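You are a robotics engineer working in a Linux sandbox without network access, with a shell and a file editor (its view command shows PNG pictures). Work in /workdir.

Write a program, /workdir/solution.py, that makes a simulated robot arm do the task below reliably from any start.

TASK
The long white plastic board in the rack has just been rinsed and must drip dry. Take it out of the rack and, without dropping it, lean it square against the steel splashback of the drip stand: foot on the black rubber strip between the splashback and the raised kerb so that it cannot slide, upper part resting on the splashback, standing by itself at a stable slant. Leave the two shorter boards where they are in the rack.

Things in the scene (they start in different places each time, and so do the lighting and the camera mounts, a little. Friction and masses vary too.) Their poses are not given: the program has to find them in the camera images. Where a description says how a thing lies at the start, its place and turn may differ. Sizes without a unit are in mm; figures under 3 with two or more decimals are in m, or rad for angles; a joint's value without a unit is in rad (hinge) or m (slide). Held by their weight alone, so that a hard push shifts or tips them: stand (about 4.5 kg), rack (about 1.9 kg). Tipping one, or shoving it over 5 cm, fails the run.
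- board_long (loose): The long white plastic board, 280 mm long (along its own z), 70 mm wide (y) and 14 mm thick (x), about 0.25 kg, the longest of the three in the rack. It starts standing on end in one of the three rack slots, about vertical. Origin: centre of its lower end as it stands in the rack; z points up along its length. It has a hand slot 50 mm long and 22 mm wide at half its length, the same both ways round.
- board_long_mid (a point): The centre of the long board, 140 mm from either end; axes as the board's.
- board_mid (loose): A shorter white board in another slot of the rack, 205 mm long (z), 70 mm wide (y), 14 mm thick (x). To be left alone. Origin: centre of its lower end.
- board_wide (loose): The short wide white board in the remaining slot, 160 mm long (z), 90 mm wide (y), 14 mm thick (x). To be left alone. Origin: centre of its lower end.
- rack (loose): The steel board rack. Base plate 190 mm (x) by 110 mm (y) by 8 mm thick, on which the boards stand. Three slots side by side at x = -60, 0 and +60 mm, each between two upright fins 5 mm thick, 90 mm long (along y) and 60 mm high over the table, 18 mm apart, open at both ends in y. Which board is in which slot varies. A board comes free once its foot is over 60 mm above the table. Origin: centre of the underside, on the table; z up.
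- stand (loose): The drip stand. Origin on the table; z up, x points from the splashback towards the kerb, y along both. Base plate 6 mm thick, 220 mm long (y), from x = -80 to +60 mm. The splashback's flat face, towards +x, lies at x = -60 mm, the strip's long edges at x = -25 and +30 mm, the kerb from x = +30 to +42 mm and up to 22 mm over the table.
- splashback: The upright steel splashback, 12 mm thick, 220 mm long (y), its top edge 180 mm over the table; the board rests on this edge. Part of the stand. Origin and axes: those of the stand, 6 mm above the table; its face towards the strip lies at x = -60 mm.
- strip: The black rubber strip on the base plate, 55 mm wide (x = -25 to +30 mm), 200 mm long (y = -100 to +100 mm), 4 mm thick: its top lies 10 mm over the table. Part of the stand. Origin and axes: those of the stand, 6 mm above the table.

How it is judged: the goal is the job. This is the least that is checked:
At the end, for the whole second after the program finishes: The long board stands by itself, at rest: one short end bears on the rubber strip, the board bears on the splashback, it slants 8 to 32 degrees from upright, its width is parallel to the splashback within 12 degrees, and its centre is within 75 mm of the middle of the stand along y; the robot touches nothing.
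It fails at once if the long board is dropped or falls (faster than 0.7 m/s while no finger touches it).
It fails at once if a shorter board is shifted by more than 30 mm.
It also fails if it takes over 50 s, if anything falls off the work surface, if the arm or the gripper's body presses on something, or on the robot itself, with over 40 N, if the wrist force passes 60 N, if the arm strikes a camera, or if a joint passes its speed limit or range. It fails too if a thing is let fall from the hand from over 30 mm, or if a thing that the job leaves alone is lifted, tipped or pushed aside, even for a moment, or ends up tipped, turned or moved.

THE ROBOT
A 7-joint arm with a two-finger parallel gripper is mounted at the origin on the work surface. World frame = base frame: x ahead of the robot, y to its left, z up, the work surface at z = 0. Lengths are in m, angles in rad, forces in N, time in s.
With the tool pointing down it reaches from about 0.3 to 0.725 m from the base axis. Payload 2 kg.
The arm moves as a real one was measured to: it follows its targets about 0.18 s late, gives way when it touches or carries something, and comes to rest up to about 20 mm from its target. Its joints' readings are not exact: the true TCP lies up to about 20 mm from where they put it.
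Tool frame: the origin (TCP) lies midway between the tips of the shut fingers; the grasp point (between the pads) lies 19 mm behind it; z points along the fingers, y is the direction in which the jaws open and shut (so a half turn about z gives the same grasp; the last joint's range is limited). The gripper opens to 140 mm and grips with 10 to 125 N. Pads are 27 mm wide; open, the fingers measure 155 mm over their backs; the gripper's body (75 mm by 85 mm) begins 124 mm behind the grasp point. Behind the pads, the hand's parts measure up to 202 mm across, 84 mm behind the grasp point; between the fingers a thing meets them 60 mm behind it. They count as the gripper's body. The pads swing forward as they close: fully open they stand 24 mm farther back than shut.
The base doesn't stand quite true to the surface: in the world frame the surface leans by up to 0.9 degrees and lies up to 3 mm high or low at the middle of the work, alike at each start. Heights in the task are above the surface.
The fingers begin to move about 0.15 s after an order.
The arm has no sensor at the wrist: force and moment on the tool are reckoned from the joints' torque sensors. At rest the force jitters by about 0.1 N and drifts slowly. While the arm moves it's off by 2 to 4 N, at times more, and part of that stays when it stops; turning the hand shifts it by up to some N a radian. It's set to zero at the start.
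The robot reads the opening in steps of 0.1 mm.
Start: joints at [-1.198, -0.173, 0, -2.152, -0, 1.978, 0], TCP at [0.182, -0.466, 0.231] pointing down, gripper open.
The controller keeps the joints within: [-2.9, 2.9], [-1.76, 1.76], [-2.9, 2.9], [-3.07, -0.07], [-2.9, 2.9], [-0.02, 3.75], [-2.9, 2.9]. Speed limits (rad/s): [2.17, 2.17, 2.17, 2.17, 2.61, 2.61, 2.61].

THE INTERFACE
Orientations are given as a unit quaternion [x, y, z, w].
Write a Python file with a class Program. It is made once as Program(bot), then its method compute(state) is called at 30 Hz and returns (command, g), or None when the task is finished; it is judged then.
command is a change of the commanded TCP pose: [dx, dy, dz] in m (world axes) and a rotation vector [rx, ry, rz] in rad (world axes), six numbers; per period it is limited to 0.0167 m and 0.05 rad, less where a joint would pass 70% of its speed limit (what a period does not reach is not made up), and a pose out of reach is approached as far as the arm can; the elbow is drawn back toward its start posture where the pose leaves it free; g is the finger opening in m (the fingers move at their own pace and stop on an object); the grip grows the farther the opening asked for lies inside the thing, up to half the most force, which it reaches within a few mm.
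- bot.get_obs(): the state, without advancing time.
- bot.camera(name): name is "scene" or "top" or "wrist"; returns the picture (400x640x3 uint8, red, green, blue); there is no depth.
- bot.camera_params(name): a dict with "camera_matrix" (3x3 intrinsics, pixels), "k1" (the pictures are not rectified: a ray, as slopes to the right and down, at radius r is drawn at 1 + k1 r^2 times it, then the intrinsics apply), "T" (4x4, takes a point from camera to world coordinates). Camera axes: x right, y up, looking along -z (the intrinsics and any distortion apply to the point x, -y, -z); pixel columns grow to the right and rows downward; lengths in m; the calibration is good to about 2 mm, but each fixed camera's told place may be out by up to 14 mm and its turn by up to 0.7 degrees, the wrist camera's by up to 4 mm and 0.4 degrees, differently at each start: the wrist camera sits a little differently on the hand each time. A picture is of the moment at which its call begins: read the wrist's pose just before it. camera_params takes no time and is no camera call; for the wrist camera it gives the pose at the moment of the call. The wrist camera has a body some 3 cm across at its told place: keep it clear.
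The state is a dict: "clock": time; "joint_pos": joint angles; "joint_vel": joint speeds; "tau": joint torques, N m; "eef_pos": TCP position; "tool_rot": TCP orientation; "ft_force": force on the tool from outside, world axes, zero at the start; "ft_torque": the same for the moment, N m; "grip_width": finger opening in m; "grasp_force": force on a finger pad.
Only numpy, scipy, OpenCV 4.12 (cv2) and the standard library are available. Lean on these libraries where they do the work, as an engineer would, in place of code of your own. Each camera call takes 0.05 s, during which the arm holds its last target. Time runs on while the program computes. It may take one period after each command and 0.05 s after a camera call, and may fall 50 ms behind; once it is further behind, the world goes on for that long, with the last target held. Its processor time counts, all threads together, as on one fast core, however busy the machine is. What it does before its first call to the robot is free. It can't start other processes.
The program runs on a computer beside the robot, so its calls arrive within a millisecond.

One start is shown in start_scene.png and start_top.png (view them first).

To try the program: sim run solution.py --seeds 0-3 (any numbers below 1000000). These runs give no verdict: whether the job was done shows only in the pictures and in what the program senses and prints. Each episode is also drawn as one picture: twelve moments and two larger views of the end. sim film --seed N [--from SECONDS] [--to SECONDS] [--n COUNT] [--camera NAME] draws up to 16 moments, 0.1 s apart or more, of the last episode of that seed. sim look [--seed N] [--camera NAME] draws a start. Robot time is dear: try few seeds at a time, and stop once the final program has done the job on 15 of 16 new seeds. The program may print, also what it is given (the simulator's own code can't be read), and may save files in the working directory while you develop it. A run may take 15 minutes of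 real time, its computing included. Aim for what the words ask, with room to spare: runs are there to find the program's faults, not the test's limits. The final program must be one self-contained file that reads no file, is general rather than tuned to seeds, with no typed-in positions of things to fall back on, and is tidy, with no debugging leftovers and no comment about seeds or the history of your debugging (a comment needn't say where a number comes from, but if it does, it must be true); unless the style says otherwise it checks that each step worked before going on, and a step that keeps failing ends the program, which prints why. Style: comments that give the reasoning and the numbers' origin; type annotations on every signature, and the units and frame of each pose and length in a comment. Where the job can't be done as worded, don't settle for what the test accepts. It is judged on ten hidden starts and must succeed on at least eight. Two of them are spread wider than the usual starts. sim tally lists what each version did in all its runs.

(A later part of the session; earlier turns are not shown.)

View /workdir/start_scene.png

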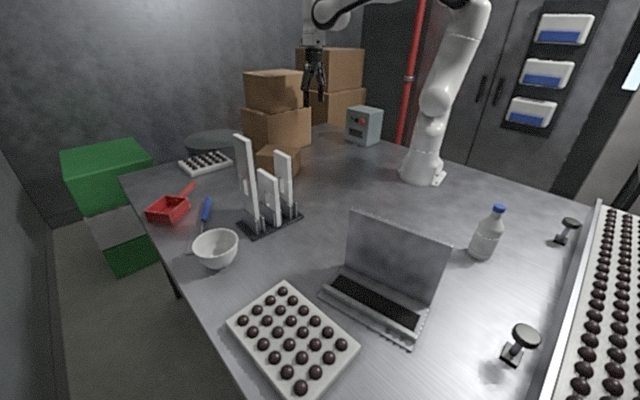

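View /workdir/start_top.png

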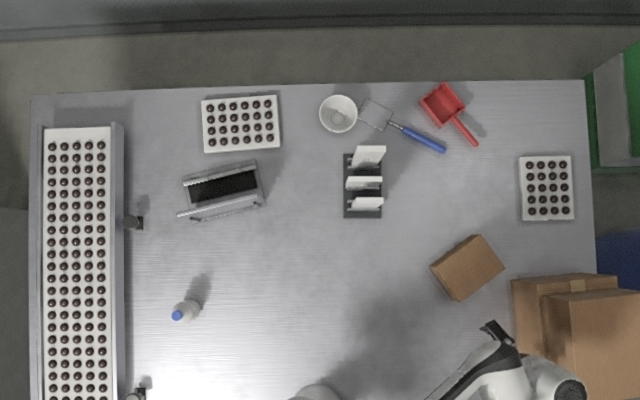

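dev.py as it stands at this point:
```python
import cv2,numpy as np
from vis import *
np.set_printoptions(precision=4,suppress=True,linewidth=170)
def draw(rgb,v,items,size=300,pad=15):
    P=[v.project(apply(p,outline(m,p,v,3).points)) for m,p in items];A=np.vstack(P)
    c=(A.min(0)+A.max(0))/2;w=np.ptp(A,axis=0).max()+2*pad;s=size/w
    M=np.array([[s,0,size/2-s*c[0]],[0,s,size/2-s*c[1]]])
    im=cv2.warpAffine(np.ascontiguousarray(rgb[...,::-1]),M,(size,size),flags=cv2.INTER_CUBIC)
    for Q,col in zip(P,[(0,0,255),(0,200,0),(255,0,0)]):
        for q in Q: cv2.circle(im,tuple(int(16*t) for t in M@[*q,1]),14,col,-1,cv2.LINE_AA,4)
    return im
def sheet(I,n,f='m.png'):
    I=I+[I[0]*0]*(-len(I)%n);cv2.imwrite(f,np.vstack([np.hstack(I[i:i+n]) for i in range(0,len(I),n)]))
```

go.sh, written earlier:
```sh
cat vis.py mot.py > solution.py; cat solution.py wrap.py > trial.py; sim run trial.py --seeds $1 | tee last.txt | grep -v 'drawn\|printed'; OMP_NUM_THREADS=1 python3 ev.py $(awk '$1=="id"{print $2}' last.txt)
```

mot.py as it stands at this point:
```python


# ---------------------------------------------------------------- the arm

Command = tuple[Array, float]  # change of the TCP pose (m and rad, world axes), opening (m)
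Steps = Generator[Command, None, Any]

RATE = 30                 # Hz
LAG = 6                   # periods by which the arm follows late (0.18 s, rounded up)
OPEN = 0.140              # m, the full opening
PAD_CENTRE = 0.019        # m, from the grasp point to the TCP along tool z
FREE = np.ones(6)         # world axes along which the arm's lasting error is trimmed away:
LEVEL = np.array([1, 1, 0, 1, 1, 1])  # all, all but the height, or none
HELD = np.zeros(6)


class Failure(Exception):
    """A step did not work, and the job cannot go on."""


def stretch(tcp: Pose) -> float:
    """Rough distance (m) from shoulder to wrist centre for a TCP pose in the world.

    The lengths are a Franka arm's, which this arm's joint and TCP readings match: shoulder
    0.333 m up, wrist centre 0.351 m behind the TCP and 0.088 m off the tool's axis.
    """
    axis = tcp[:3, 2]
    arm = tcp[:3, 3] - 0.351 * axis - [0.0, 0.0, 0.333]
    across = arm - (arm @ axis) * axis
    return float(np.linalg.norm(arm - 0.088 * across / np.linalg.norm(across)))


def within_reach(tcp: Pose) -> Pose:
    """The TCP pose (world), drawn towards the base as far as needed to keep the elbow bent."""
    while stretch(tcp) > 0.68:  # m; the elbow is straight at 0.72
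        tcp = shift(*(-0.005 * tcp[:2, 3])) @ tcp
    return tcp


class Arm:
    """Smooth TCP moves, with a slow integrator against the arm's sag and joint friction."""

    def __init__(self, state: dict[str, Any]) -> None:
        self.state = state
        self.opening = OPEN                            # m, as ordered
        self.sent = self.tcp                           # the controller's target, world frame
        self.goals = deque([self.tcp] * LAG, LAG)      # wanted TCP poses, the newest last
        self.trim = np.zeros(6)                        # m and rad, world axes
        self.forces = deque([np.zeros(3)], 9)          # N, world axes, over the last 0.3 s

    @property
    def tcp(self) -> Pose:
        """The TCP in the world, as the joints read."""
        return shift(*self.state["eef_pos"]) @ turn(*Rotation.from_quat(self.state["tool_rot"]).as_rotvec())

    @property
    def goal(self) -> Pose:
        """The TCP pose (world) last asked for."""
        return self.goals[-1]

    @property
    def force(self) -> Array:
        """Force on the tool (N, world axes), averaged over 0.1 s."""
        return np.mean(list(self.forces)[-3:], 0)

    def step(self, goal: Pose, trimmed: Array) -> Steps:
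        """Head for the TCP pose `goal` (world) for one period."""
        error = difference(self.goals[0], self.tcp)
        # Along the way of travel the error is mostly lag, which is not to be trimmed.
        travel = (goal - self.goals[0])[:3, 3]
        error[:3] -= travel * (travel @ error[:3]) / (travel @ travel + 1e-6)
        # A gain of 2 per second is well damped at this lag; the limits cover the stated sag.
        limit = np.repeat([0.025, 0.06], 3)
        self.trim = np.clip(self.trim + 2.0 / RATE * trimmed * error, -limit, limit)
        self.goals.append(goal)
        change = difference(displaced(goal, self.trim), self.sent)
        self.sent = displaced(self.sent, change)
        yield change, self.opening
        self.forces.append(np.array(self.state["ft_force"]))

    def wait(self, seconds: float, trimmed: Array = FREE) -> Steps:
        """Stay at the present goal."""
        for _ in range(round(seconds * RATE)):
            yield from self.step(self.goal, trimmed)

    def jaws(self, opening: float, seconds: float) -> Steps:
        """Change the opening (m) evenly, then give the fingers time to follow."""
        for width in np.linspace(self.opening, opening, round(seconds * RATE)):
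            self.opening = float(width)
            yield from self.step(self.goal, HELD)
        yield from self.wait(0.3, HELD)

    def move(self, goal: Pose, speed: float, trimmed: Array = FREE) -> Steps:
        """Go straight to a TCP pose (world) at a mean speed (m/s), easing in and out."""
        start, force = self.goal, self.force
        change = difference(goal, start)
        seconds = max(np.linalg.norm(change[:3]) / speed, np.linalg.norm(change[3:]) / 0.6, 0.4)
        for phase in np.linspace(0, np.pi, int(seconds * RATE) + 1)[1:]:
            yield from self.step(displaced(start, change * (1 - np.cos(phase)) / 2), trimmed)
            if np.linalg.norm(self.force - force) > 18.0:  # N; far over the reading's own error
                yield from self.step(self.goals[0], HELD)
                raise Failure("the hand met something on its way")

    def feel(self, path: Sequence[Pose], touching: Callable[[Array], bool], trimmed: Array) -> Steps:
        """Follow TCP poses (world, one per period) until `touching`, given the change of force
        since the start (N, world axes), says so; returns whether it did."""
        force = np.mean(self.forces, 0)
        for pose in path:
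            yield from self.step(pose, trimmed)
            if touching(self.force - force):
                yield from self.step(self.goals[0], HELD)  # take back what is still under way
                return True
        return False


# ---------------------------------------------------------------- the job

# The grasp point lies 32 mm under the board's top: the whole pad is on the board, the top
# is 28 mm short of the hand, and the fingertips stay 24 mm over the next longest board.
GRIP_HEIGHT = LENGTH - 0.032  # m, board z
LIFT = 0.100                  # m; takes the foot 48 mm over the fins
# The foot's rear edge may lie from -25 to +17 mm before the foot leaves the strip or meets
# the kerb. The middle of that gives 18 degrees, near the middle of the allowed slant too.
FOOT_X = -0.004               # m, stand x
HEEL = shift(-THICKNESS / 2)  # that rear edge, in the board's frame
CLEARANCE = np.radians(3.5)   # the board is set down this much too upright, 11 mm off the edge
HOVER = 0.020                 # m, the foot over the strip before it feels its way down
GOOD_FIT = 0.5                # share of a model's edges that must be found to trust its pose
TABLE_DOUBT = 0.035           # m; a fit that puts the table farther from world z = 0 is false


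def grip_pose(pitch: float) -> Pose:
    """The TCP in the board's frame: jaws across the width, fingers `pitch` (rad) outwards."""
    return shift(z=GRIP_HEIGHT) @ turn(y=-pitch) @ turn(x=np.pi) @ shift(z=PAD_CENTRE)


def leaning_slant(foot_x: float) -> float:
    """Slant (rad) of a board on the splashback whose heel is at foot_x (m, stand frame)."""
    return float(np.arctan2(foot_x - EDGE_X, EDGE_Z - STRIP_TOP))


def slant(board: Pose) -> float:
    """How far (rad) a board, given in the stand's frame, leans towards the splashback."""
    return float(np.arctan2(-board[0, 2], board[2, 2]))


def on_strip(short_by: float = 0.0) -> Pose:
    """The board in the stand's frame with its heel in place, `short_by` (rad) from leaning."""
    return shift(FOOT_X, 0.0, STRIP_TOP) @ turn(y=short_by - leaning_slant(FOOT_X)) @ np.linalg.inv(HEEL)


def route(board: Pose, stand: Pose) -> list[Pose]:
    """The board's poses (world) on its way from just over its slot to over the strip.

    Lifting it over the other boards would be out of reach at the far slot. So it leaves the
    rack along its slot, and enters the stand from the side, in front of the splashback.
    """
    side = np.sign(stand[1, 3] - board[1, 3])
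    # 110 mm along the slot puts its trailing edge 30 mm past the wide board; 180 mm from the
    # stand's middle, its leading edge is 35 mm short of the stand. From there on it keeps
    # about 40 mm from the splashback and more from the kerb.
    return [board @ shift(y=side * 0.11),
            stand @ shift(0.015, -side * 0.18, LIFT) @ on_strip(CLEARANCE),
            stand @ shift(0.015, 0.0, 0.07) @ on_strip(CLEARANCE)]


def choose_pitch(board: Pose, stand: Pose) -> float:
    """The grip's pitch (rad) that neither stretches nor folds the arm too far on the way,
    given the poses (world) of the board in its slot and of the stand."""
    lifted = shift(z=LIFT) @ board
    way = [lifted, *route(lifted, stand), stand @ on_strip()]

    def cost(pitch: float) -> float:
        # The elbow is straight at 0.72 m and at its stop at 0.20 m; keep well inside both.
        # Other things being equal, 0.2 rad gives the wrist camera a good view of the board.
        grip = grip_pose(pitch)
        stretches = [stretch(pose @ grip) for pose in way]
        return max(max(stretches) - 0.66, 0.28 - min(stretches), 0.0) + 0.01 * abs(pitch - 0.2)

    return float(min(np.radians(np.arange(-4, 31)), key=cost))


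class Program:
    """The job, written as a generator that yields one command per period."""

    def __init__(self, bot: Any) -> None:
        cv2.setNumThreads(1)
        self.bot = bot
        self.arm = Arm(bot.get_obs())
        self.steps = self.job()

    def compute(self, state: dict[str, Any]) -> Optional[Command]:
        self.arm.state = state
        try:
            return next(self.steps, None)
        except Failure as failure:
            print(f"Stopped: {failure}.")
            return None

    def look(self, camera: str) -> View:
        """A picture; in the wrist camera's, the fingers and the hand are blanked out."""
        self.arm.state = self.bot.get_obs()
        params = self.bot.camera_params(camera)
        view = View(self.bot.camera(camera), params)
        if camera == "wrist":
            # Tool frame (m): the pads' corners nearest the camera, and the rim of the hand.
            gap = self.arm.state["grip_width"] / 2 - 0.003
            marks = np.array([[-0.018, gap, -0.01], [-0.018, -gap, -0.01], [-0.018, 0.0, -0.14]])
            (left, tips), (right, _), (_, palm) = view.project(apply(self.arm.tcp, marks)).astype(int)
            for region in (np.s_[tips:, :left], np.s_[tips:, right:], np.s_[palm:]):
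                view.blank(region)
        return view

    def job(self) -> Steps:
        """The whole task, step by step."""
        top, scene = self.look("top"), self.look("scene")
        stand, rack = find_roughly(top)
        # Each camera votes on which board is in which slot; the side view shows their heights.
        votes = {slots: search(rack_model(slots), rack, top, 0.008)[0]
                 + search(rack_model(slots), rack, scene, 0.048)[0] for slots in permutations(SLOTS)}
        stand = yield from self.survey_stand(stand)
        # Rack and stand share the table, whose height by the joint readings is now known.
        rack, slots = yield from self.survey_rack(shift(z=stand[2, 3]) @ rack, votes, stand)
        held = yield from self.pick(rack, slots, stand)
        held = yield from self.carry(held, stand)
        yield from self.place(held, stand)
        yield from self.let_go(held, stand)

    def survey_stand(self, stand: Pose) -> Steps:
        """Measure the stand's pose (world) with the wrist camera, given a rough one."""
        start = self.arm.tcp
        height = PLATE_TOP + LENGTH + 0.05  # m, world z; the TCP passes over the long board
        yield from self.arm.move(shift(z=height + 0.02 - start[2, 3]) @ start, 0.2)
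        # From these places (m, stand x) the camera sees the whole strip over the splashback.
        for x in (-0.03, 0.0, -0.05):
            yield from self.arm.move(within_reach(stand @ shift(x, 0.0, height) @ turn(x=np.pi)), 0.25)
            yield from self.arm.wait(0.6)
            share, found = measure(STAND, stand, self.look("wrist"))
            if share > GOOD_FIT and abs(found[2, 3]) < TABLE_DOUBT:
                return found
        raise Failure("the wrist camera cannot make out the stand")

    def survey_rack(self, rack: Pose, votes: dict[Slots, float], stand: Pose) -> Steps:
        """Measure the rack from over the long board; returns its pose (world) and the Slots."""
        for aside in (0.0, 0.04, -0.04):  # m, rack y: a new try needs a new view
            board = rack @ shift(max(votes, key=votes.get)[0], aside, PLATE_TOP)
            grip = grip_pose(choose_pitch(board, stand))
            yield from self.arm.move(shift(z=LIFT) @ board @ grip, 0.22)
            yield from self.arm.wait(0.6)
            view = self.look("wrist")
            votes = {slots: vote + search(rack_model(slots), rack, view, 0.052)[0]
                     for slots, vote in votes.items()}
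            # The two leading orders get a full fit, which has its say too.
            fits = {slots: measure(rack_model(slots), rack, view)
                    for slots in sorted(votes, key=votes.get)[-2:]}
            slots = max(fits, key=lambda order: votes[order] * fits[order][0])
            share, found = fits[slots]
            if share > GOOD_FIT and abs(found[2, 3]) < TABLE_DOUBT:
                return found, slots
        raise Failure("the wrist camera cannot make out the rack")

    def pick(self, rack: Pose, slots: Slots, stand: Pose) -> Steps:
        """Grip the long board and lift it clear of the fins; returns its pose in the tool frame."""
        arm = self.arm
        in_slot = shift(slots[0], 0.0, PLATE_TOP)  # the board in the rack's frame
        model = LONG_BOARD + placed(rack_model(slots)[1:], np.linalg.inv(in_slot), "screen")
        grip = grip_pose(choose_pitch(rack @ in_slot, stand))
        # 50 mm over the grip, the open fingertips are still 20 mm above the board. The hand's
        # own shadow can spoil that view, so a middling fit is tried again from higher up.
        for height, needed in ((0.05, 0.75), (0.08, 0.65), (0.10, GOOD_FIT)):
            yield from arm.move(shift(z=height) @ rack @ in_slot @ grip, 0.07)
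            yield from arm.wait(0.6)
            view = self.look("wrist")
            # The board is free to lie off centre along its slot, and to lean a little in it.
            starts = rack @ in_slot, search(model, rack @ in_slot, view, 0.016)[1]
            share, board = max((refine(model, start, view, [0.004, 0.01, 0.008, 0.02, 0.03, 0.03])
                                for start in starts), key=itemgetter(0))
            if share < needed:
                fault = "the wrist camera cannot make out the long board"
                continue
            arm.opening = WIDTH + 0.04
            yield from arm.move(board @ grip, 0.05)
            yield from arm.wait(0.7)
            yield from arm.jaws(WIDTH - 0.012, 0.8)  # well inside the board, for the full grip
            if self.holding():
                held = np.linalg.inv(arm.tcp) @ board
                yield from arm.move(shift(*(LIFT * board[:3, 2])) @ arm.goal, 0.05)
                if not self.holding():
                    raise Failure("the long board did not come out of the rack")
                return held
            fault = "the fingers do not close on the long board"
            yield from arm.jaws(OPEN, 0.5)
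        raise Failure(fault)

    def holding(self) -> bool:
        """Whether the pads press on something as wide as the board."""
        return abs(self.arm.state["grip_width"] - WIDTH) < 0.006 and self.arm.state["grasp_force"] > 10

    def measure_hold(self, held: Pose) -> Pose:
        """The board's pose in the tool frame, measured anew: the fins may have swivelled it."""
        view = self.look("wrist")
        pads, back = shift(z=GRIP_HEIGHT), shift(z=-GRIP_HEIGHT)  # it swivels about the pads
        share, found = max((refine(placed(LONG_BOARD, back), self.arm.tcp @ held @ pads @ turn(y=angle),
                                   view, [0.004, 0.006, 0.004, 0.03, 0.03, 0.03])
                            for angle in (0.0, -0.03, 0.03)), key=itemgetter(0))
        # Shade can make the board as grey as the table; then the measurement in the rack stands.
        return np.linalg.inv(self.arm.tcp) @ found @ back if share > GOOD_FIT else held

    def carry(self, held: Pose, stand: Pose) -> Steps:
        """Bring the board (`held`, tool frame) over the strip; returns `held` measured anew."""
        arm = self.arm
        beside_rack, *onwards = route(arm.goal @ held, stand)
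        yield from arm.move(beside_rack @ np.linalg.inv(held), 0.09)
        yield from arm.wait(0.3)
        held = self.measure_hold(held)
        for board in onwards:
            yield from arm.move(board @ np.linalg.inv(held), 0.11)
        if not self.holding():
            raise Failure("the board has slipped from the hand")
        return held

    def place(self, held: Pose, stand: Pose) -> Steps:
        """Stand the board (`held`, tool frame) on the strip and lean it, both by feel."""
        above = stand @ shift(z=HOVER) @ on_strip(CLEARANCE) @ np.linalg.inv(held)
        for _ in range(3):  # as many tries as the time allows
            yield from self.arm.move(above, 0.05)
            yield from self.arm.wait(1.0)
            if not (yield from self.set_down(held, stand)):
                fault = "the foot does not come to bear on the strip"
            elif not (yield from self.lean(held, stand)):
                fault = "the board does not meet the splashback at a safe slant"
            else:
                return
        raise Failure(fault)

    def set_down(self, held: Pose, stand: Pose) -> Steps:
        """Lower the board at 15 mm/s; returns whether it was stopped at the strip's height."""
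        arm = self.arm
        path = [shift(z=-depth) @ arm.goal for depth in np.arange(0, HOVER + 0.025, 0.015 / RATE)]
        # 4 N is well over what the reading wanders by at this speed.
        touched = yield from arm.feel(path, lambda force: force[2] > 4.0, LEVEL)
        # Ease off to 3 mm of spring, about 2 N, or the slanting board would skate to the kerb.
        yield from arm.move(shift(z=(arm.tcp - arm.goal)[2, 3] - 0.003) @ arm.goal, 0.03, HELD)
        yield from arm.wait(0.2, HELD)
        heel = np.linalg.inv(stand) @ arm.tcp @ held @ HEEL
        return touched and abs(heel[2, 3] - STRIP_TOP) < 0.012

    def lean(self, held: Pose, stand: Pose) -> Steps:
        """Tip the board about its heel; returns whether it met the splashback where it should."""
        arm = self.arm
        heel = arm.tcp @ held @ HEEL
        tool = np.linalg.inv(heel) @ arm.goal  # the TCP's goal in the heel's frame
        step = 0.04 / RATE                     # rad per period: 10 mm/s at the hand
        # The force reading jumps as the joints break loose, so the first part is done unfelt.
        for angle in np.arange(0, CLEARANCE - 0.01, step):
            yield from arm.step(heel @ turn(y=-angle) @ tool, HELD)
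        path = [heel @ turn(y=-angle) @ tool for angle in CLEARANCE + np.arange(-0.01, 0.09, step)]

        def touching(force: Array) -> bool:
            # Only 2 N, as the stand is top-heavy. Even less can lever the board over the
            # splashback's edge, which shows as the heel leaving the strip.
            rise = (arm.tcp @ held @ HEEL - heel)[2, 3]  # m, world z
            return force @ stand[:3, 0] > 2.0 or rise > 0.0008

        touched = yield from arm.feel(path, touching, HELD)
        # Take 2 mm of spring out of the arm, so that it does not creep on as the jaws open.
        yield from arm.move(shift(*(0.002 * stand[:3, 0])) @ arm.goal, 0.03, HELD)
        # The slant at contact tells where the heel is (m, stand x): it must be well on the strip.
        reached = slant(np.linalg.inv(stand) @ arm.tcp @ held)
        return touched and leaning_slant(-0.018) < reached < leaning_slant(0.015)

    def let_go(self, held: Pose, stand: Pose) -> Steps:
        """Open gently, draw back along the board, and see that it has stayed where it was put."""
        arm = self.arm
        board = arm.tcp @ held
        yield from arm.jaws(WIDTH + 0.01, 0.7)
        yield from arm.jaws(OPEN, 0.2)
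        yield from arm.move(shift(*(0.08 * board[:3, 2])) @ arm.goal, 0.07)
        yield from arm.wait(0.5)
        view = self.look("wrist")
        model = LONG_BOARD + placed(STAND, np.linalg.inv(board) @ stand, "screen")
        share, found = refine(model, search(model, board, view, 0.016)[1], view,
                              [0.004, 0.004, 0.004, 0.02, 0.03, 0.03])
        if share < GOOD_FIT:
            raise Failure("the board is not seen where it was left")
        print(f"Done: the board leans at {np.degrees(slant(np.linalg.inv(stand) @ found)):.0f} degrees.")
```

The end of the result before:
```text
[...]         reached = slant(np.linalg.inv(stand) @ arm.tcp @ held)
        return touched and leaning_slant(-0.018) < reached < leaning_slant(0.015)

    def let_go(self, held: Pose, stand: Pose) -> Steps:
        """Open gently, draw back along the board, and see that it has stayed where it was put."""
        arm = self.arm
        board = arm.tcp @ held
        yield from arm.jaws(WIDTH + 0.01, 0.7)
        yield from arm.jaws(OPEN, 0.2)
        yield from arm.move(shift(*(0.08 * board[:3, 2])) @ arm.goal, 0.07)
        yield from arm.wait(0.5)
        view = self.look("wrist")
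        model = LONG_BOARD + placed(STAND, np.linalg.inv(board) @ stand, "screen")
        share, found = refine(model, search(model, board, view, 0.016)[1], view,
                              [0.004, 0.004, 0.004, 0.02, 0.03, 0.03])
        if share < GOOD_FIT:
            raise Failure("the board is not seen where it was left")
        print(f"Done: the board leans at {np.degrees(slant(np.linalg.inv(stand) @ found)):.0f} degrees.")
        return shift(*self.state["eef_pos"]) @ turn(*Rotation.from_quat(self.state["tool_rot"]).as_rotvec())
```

```bash
cd /workdir; python3 - <<'E'
def rep(s,a,b):
    assert a in s,a
    return s.replace(a,b)
s=open('mot.py').read()
s=rep(s,'''# the kerb. The middle of that gives 18 degrees, near the middle of the allowed slant too.
FOOT_X = -0.004''','''# the kerb. It creeps 5 to 10 mm outwards as the board tips, so it is set down behind the middle,
# to end at about 19 degrees, near the middle of the allowed slant.
FOOT_X = -0.008''')
s=rep(s,"np.arange(-0.01, 0.09, step)]\n","np.arange(-0.01, 0.13, step)]\n        heights = []  # m, world z of the heel\n")
s=rep(s,'''            rise = (arm.tcp @ held @ HEEL - heel)[2, 3]  # m, world z
            return force @ stand[:3, 0] > 2.0 or rise > 0.0008''','''            heights.append((arm.tcp @ held @ HEEL)[2, 3])
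            return force @ stand[:3, 0] > 2.0 or heights[-1] > min(heights) + 0.0008''')
s=rep(s,'''        return shift(*self.state["eef_pos"]) @ turn(*Rotation.from_quat(self.state["tool_rot"]).as_rotvec())''','''        spin = Rotation.from_quat(self.state["tool_rot"]).as_rotvec()
        return shift(*self.state["eef_pos"]) @ turn(*spin)''')
s=rep(s,'''FREE = np.ones(6)         # world axes along which the arm's lasting error is trimmed away:
LEVEL = np.array([1, 1, 0, 1, 1, 1])  # all, all but the height, or none
HELD = np.zeros(6)
''','''# World axes along and about which the arm's lasting error is trimmed away. It must not be
# trimmed against a contact, so: all of them, all but the height, or none.
FREE, LEVEL, HELD = np.ones(6), np.array([1, 1, 0, 1, 1, 1]), np.zeros(6)
''')
s=rep(s,"the whole pad is on the board, the top\n# is 28 mm","the pads get a good hold, the top\n# is 28 mm")
s=rep(s,"-> Optional[Command]:\n","-> Optional[Command]:\n        \"\"\"The next command, or None once the job is done or has failed.\"\"\"\n")
s=rep(s,'''        """Grip the long board and lift it clear of the fins; returns its pose in the tool frame."""''','''        """Grip the long board and lift it clear of the fins; returns its pose in the tool frame.

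        Here and below, `rack` and `stand` are poses in the world.
        """''')
open('mot.py','w').write(s)
E
bash go.sh 13,31
```

View /workdir/m.png

```text
seed 13: ran (32.52 s, 2.14 s of it while the program computed)
  peaks (forces smoothed over 0.04 s; joint_speed as a share of its limit): {'wrist_N': 6.79, 'joint_speed': 0.34}
    swivel [-0.3  0.3 -0.4]
    Done: the board leans at 18 degrees.
    id 4939078
seed 31: ran (30.33 s, 2.07 s of it while the program computed)
  peaks (forces smoothed over 0.04 s; joint_speed as a share of its limit): {'wrist_N': 3.29, 'joint_speed': 0.34}
    swivel [ 0.1  0.2 -0.1]
    Done: the board leans at 19 degrees.
    id 4656912
2 run
4939078 pitch 11 r 0.65 shares [0.8, 0.55, 0.75, 0.62, 0.62, 0.83, 0.83, 0.87, 0.81] z 7 down 18.8 lean 12.7 21 | scene heel [ -3. -12.] slant 18.8 yaw 0.4 q4 -2.49 -1.32
    heel x,z at touch/feel/release [array([-6.5, 11.1]), array([-5.3, 11.3]), array([-4.3, 11.4])]
4656912 pitch 11 r 0.45 shares [0.94, 0.39, 0.76, 0.92, 0.92, 0.99, 0.94] z 4 down 18.3 lean 14.7 35 | scene heel [-1. -8.] slant 18.9 yaw -0.5 q4 -2.79 -1.86
    heel x,z at touch/feel/release [array([-6.1, 11.7]), array([-5.9, 11.5]), array([-2.3, 11.7])]
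```

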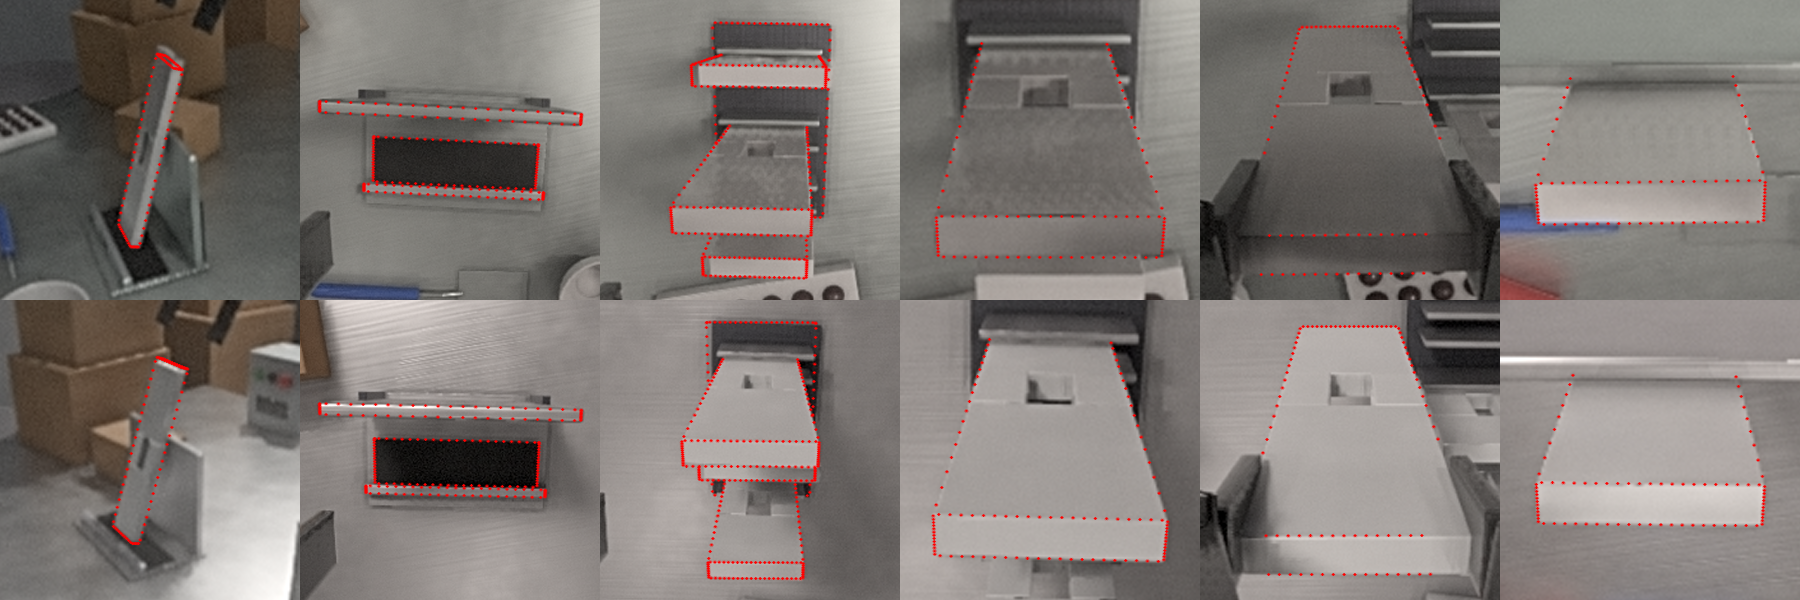

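```bash
cd /workdir; sed -i 's/It creeps 5 to 10 mm outwards/It creeps up to 10 mm outwards/' mot.py; cat vis.py mot.py > solution.py; sim tally | tail -3; sim run solution.py --seeds 1000-1003 | tee f1.txt; cp $(grep -o '/workdir/pics/.*png' f1.txt | head -1) m.png
```

View /workdir/m.png

```text
version 6, trial.py: 2 runs, on seeds 28,82; peak wrist force 6 N, highest fall 1 mm, largest shift of a thing to be left alone 0 mm
version 7, trial.py: 2 runs, on seeds 13,31; peak wrist force 7 N, highest fall 0 mm, largest shift of a thing to be left alone 0 mm
The program as it stands hasn't run.
seed 1000: ran (31.72 s, 2.21 s of it while the program computed)
  peaks (forces smoothed over 0.04 s; joint_speed as a share of its limit): {'wrist_N': 3.27, 'joint_speed': 0.39}
  printed:
    Done: the board leans at 21 degrees.
seed 1001: ran (32.32 s, 2.14 s of it while the program computed)
  peaks (forces smoothed over 0.04 s; joint_speed as a share of its limit): {'wrist_N': 3.85, 'joint_speed': 0.39}
  printed:
    Done: the board leans at 20 degrees.
seed 1002: ran (30.86 s, 2.21 s of it while the program computed)
  peaks (forces smoothed over 0.04 s; joint_speed as a share of its limit): {'wrist_N': 4.44, 'joint_speed': 0.34}
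  printed:
    Done: the board leans at 19 degrees.
seed 1003: ran (33.49 s, 2.14 s of it while the program computed)
  peaks (forces smoothed over 0.04 s; joint_speed as a share of its limit): {'wrist_N': 4.02, 'joint_speed': 0.37}
  printed:
    Done: the board leans at 20 degrees.
seed 1000 drawn, picture: /workdir/pics/film_17_1000.png
seed 1001 drawn, picture: /workdir/pics/film_17_1001.png
seed 1002 drawn, picture: /workdir/pics/film_17_1002.png
seed 1003 drawn, picture: /workdir/pics/film_17_1003.png
4 run
```

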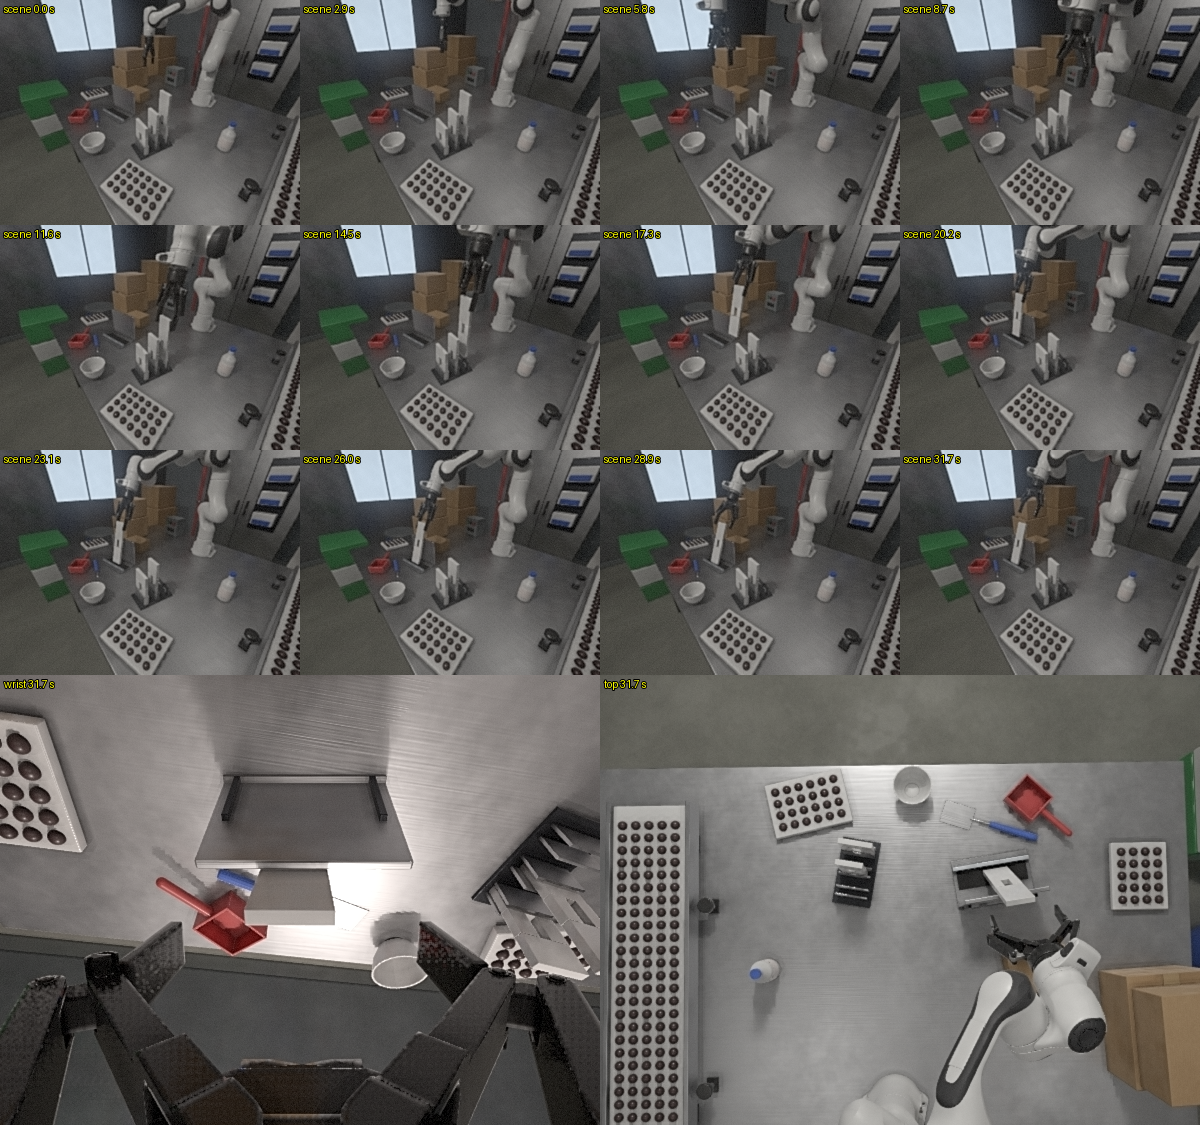

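```bash
cd /workdir; sim run solution.py --seeds 1004-1009 | tee f2.txt | grep -v 'drawn\|printed'; if [ $(grep -c Done f2.txt) = 6 ]; then sim run solution.py --seeds 1010-1015 | tee f3.txt | grep -v 'drawn\|printed'; fi; sim tally; python3 - <<'E'
import re,glob,cv2,numpy as np
from dev import sheet
I=[]
for f in re.findall(r'/workdir/pics/\S+png',''.join(open(t).read() for t in sorted(glob.glob('f?.txt')))):
    a=cv2.resize(cv2.imread(f)[795:965,730:1090],None,fx=1.5,fy=1.5,interpolation=cv2.INTER_CUBIC);cv2.putText(a,f[-8:-4],(4,16),0,.5,(0,255,255));I.append(a)
sheet(I,3)
E
```

View /workdir/m.png

```text
seed 1004: ran (33.22 s, 2.21 s of it while the program computed)
  peaks (forces smoothed over 0.04 s; joint_speed as a share of its limit): {'wrist_N': 3.79, 'joint_speed': 0.34}
    Done: the board leans at 19 degrees.
seed 1005: ran (32.81 s, 2.16 s of it while the program computed)
  peaks (forces smoothed over 0.04 s; joint_speed as a share of its limit): {'wrist_N': 4.16, 'joint_speed': 0.37}
    Done: the board leans at 20 degrees.
seed 1006: ran (30.67 s, 2.18 s of it while the program computed)
  peaks (forces smoothed over 0.04 s; joint_speed as a share of its limit): {'wrist_N': 4.49, 'joint_speed': 0.38}
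    Done: the board leans at 19 degrees.
seed 1007: ran (30.27 s, 2.18 s of it while the program computed)
  peaks (forces smoothed over 0.04 s; joint_speed as a share of its limit): {'wrist_N': 3.71, 'joint_speed': 0.34}
    Done: the board leans at 17 degrees.
seed 1008: ran (30.61 s, 2.02 s of it while the program computed)
  peaks (forces smoothed over 0.04 s; joint_speed as a share of its limit): {'wrist_N': 4.68, 'joint_speed': 0.34}
    Done: the board leans at 20 degrees.
seed 1009: ran (32.22 s, 1.97 s of it while the program computed)
  peaks (forces smoothed over 0.04 s; joint_speed as a share of its limit): {'wrist_N': 3.52, 'joint_speed': 0.34}
    Done: the board leans at 20 degrees.
6 run
seed 1010: ran (32.18 s, 2.2 s of it while the program computed)
  peaks (forces smoothed over 0.04 s; joint_speed as a share of its limit): {'wrist_N': 4.08, 'joint_speed': 0.4}
    Done: the board leans at 19 degrees.
seed 1011: ran (31.21 s, 2.19 s of it while the program computed)
  peaks (forces smoothed over 0.04 s; joint_speed as a share of its limit): {'wrist_N': 4.63, 'joint_speed': 0.44}
    Done: the board leans at 18 degrees.
seed 1012: ran (33.23 s, 2.15 s of it while the program computed)
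  peaks (forces smoothed over 0.04 s; joint_speed as a share of its limit): {'wrist_N': 3.73, 'joint_speed': 0.42}
    Done: the board leans at 21 degrees.
seed 1013: ran (31.87 s, 2.12 s of it while the program computed)
  peaks (forces smoothed over 0.04 s; joint_speed as a share of its limit): {'wrist_N': 3.68, 'joint_speed': 0.34}
    Done: the board leans at 19 degrees.
seed 1014: ran (30.72 s, 2.17 s of it while the program computed)
  peaks (forces smoothed over 0.04 s; joint_speed as a share of its limit): {'wrist_N': 3.95, 'joint_speed': 0.34}
    Done: the board leans at 19 degrees.
seed 1015: ran (31.75 s, 2.1 s of it while the program computed)
  peaks (forces smoothed over 0.04 s; joint_speed as a share of its limit): {'wrist_N': 3.48, 'joint_speed': 0.41}
    Done: the board leans at 20 degrees.
6 run
version 1, probe.py: 1 runs, on seeds 0; peak wrist force 1 N, highest fall 0 mm, largest shift of a thing to be left alone 0 mm
version 2, trial.py: 1 runs, on seeds 0; peak wrist force 18 N, highest fall 0 mm, largest shift of a thing to be left alone 0 mm
version 3, trial.py: 1 runs, on seeds 1; peak wrist force 4 N, highest fall 0 mm, largest shift of a thing to be left alone 0 mm
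version 4, trial.py: 3 runs, on seeds 2-4; peak wrist force 10 N, highest fall 0 mm, largest shift of a thing to be left alone 0 mm
version 5, trial.py: 3 runs, on seeds 13,28,93; peak wrist force 4 N, highest fall 0 mm, largest shift of a thing to be left alone 0 mm
version 6, trial.py: 2 runs, on seeds 28,82; peak wrist force 6 N, highest fall 1 mm, largest shift of a thing to be left alone 0 mm
version 7, trial.py: 2 runs, on seeds 13,31; peak wrist force 7 N, highest fall 0 mm, largest shift of a thing to be left alone 0 mm
version 8, solution.py as it stands: 16 runs, on seeds 1000-1015; peak wrist force 5 N, highest fall 0 mm, largest shift of a thing to be left alone 0 mm
```

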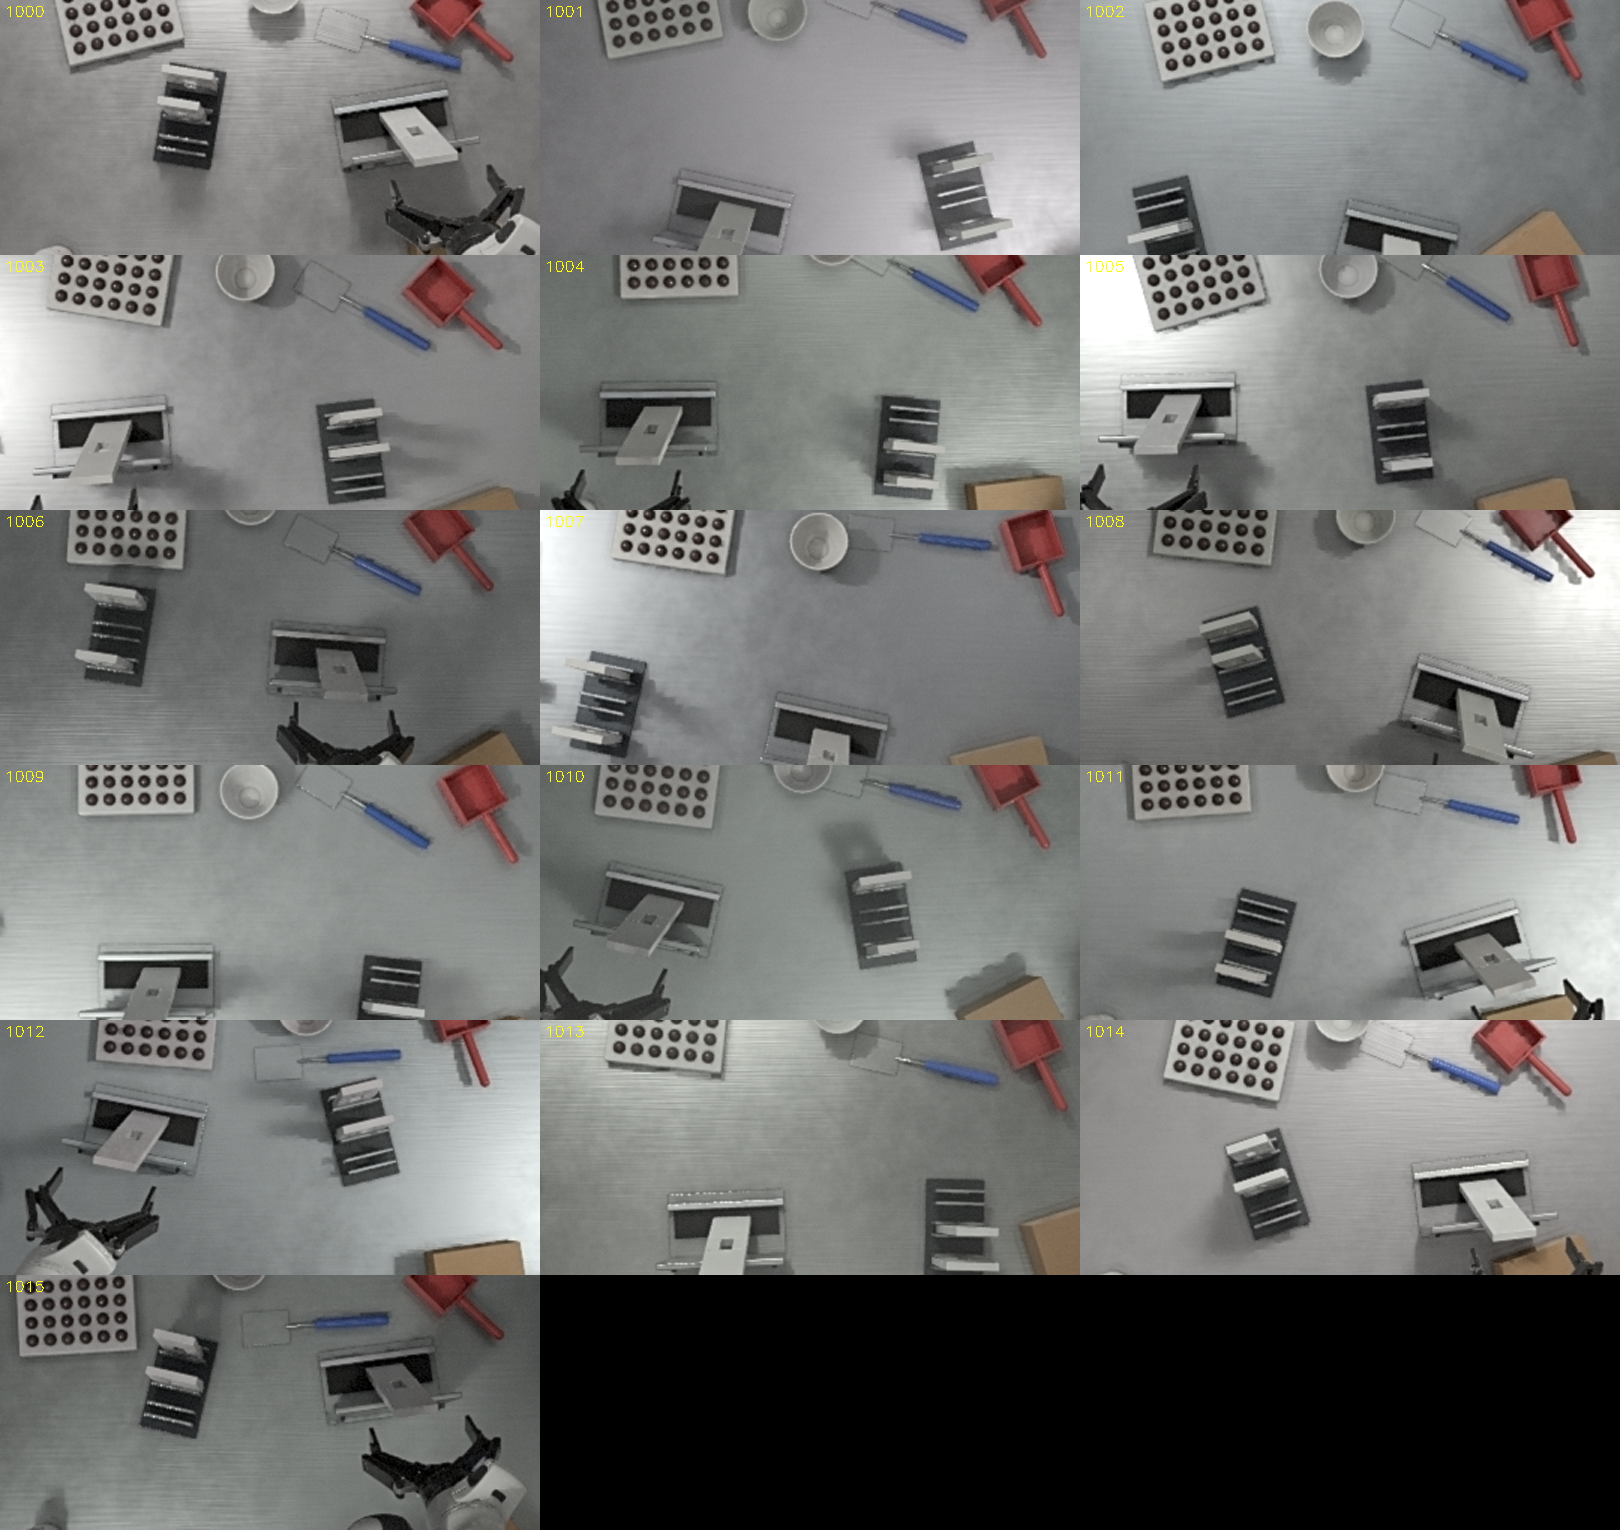

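```bash
cd /workdir; python3 - <<'E'
import ast
t=ast.parse(open('solution.py').read())
print('unannotated',[n.name for n in ast.walk(t) if isinstance(n,ast.FunctionDef) and (n.returns is None or any(a.annotation is None and a.arg!='self' for a in n.args.args))])
E
grep -n -i 'seed\|pickle\|open(\|print(\|^import\|^from' solution.py; mkdir -p dev_files; mv t?.py mc.py ev.py lg.py show.py dev.py vis.py mot.py wrap.py trial.py probe.py go.sh *.txt m.png d dev_files/; ls; wc -l solution.py
```

```text
unannotated []
4:from close by, so that most of the error of the joint readings cancels. The board is gripped
12:from collections import deque
13:from itertools import permutations, product
14:from operator import itemgetter
15:from typing import Any, Callable, Generator, NamedTuple, Optional, Sequence
17:import cv2
18:import numpy as np
19:from scipy.optimize import least_squares
20:from scipy.spatial.transform import Rotation
548:            print(f"Stopped: {failure}.")
741:        print(f"Done: the board leans at {np.degrees(slant(np.linalg.inv(stand) @ found)):.0f} degrees.")
dev_files
pics
solution.py
start_scene.png
start_top.png
741 solution.py
```

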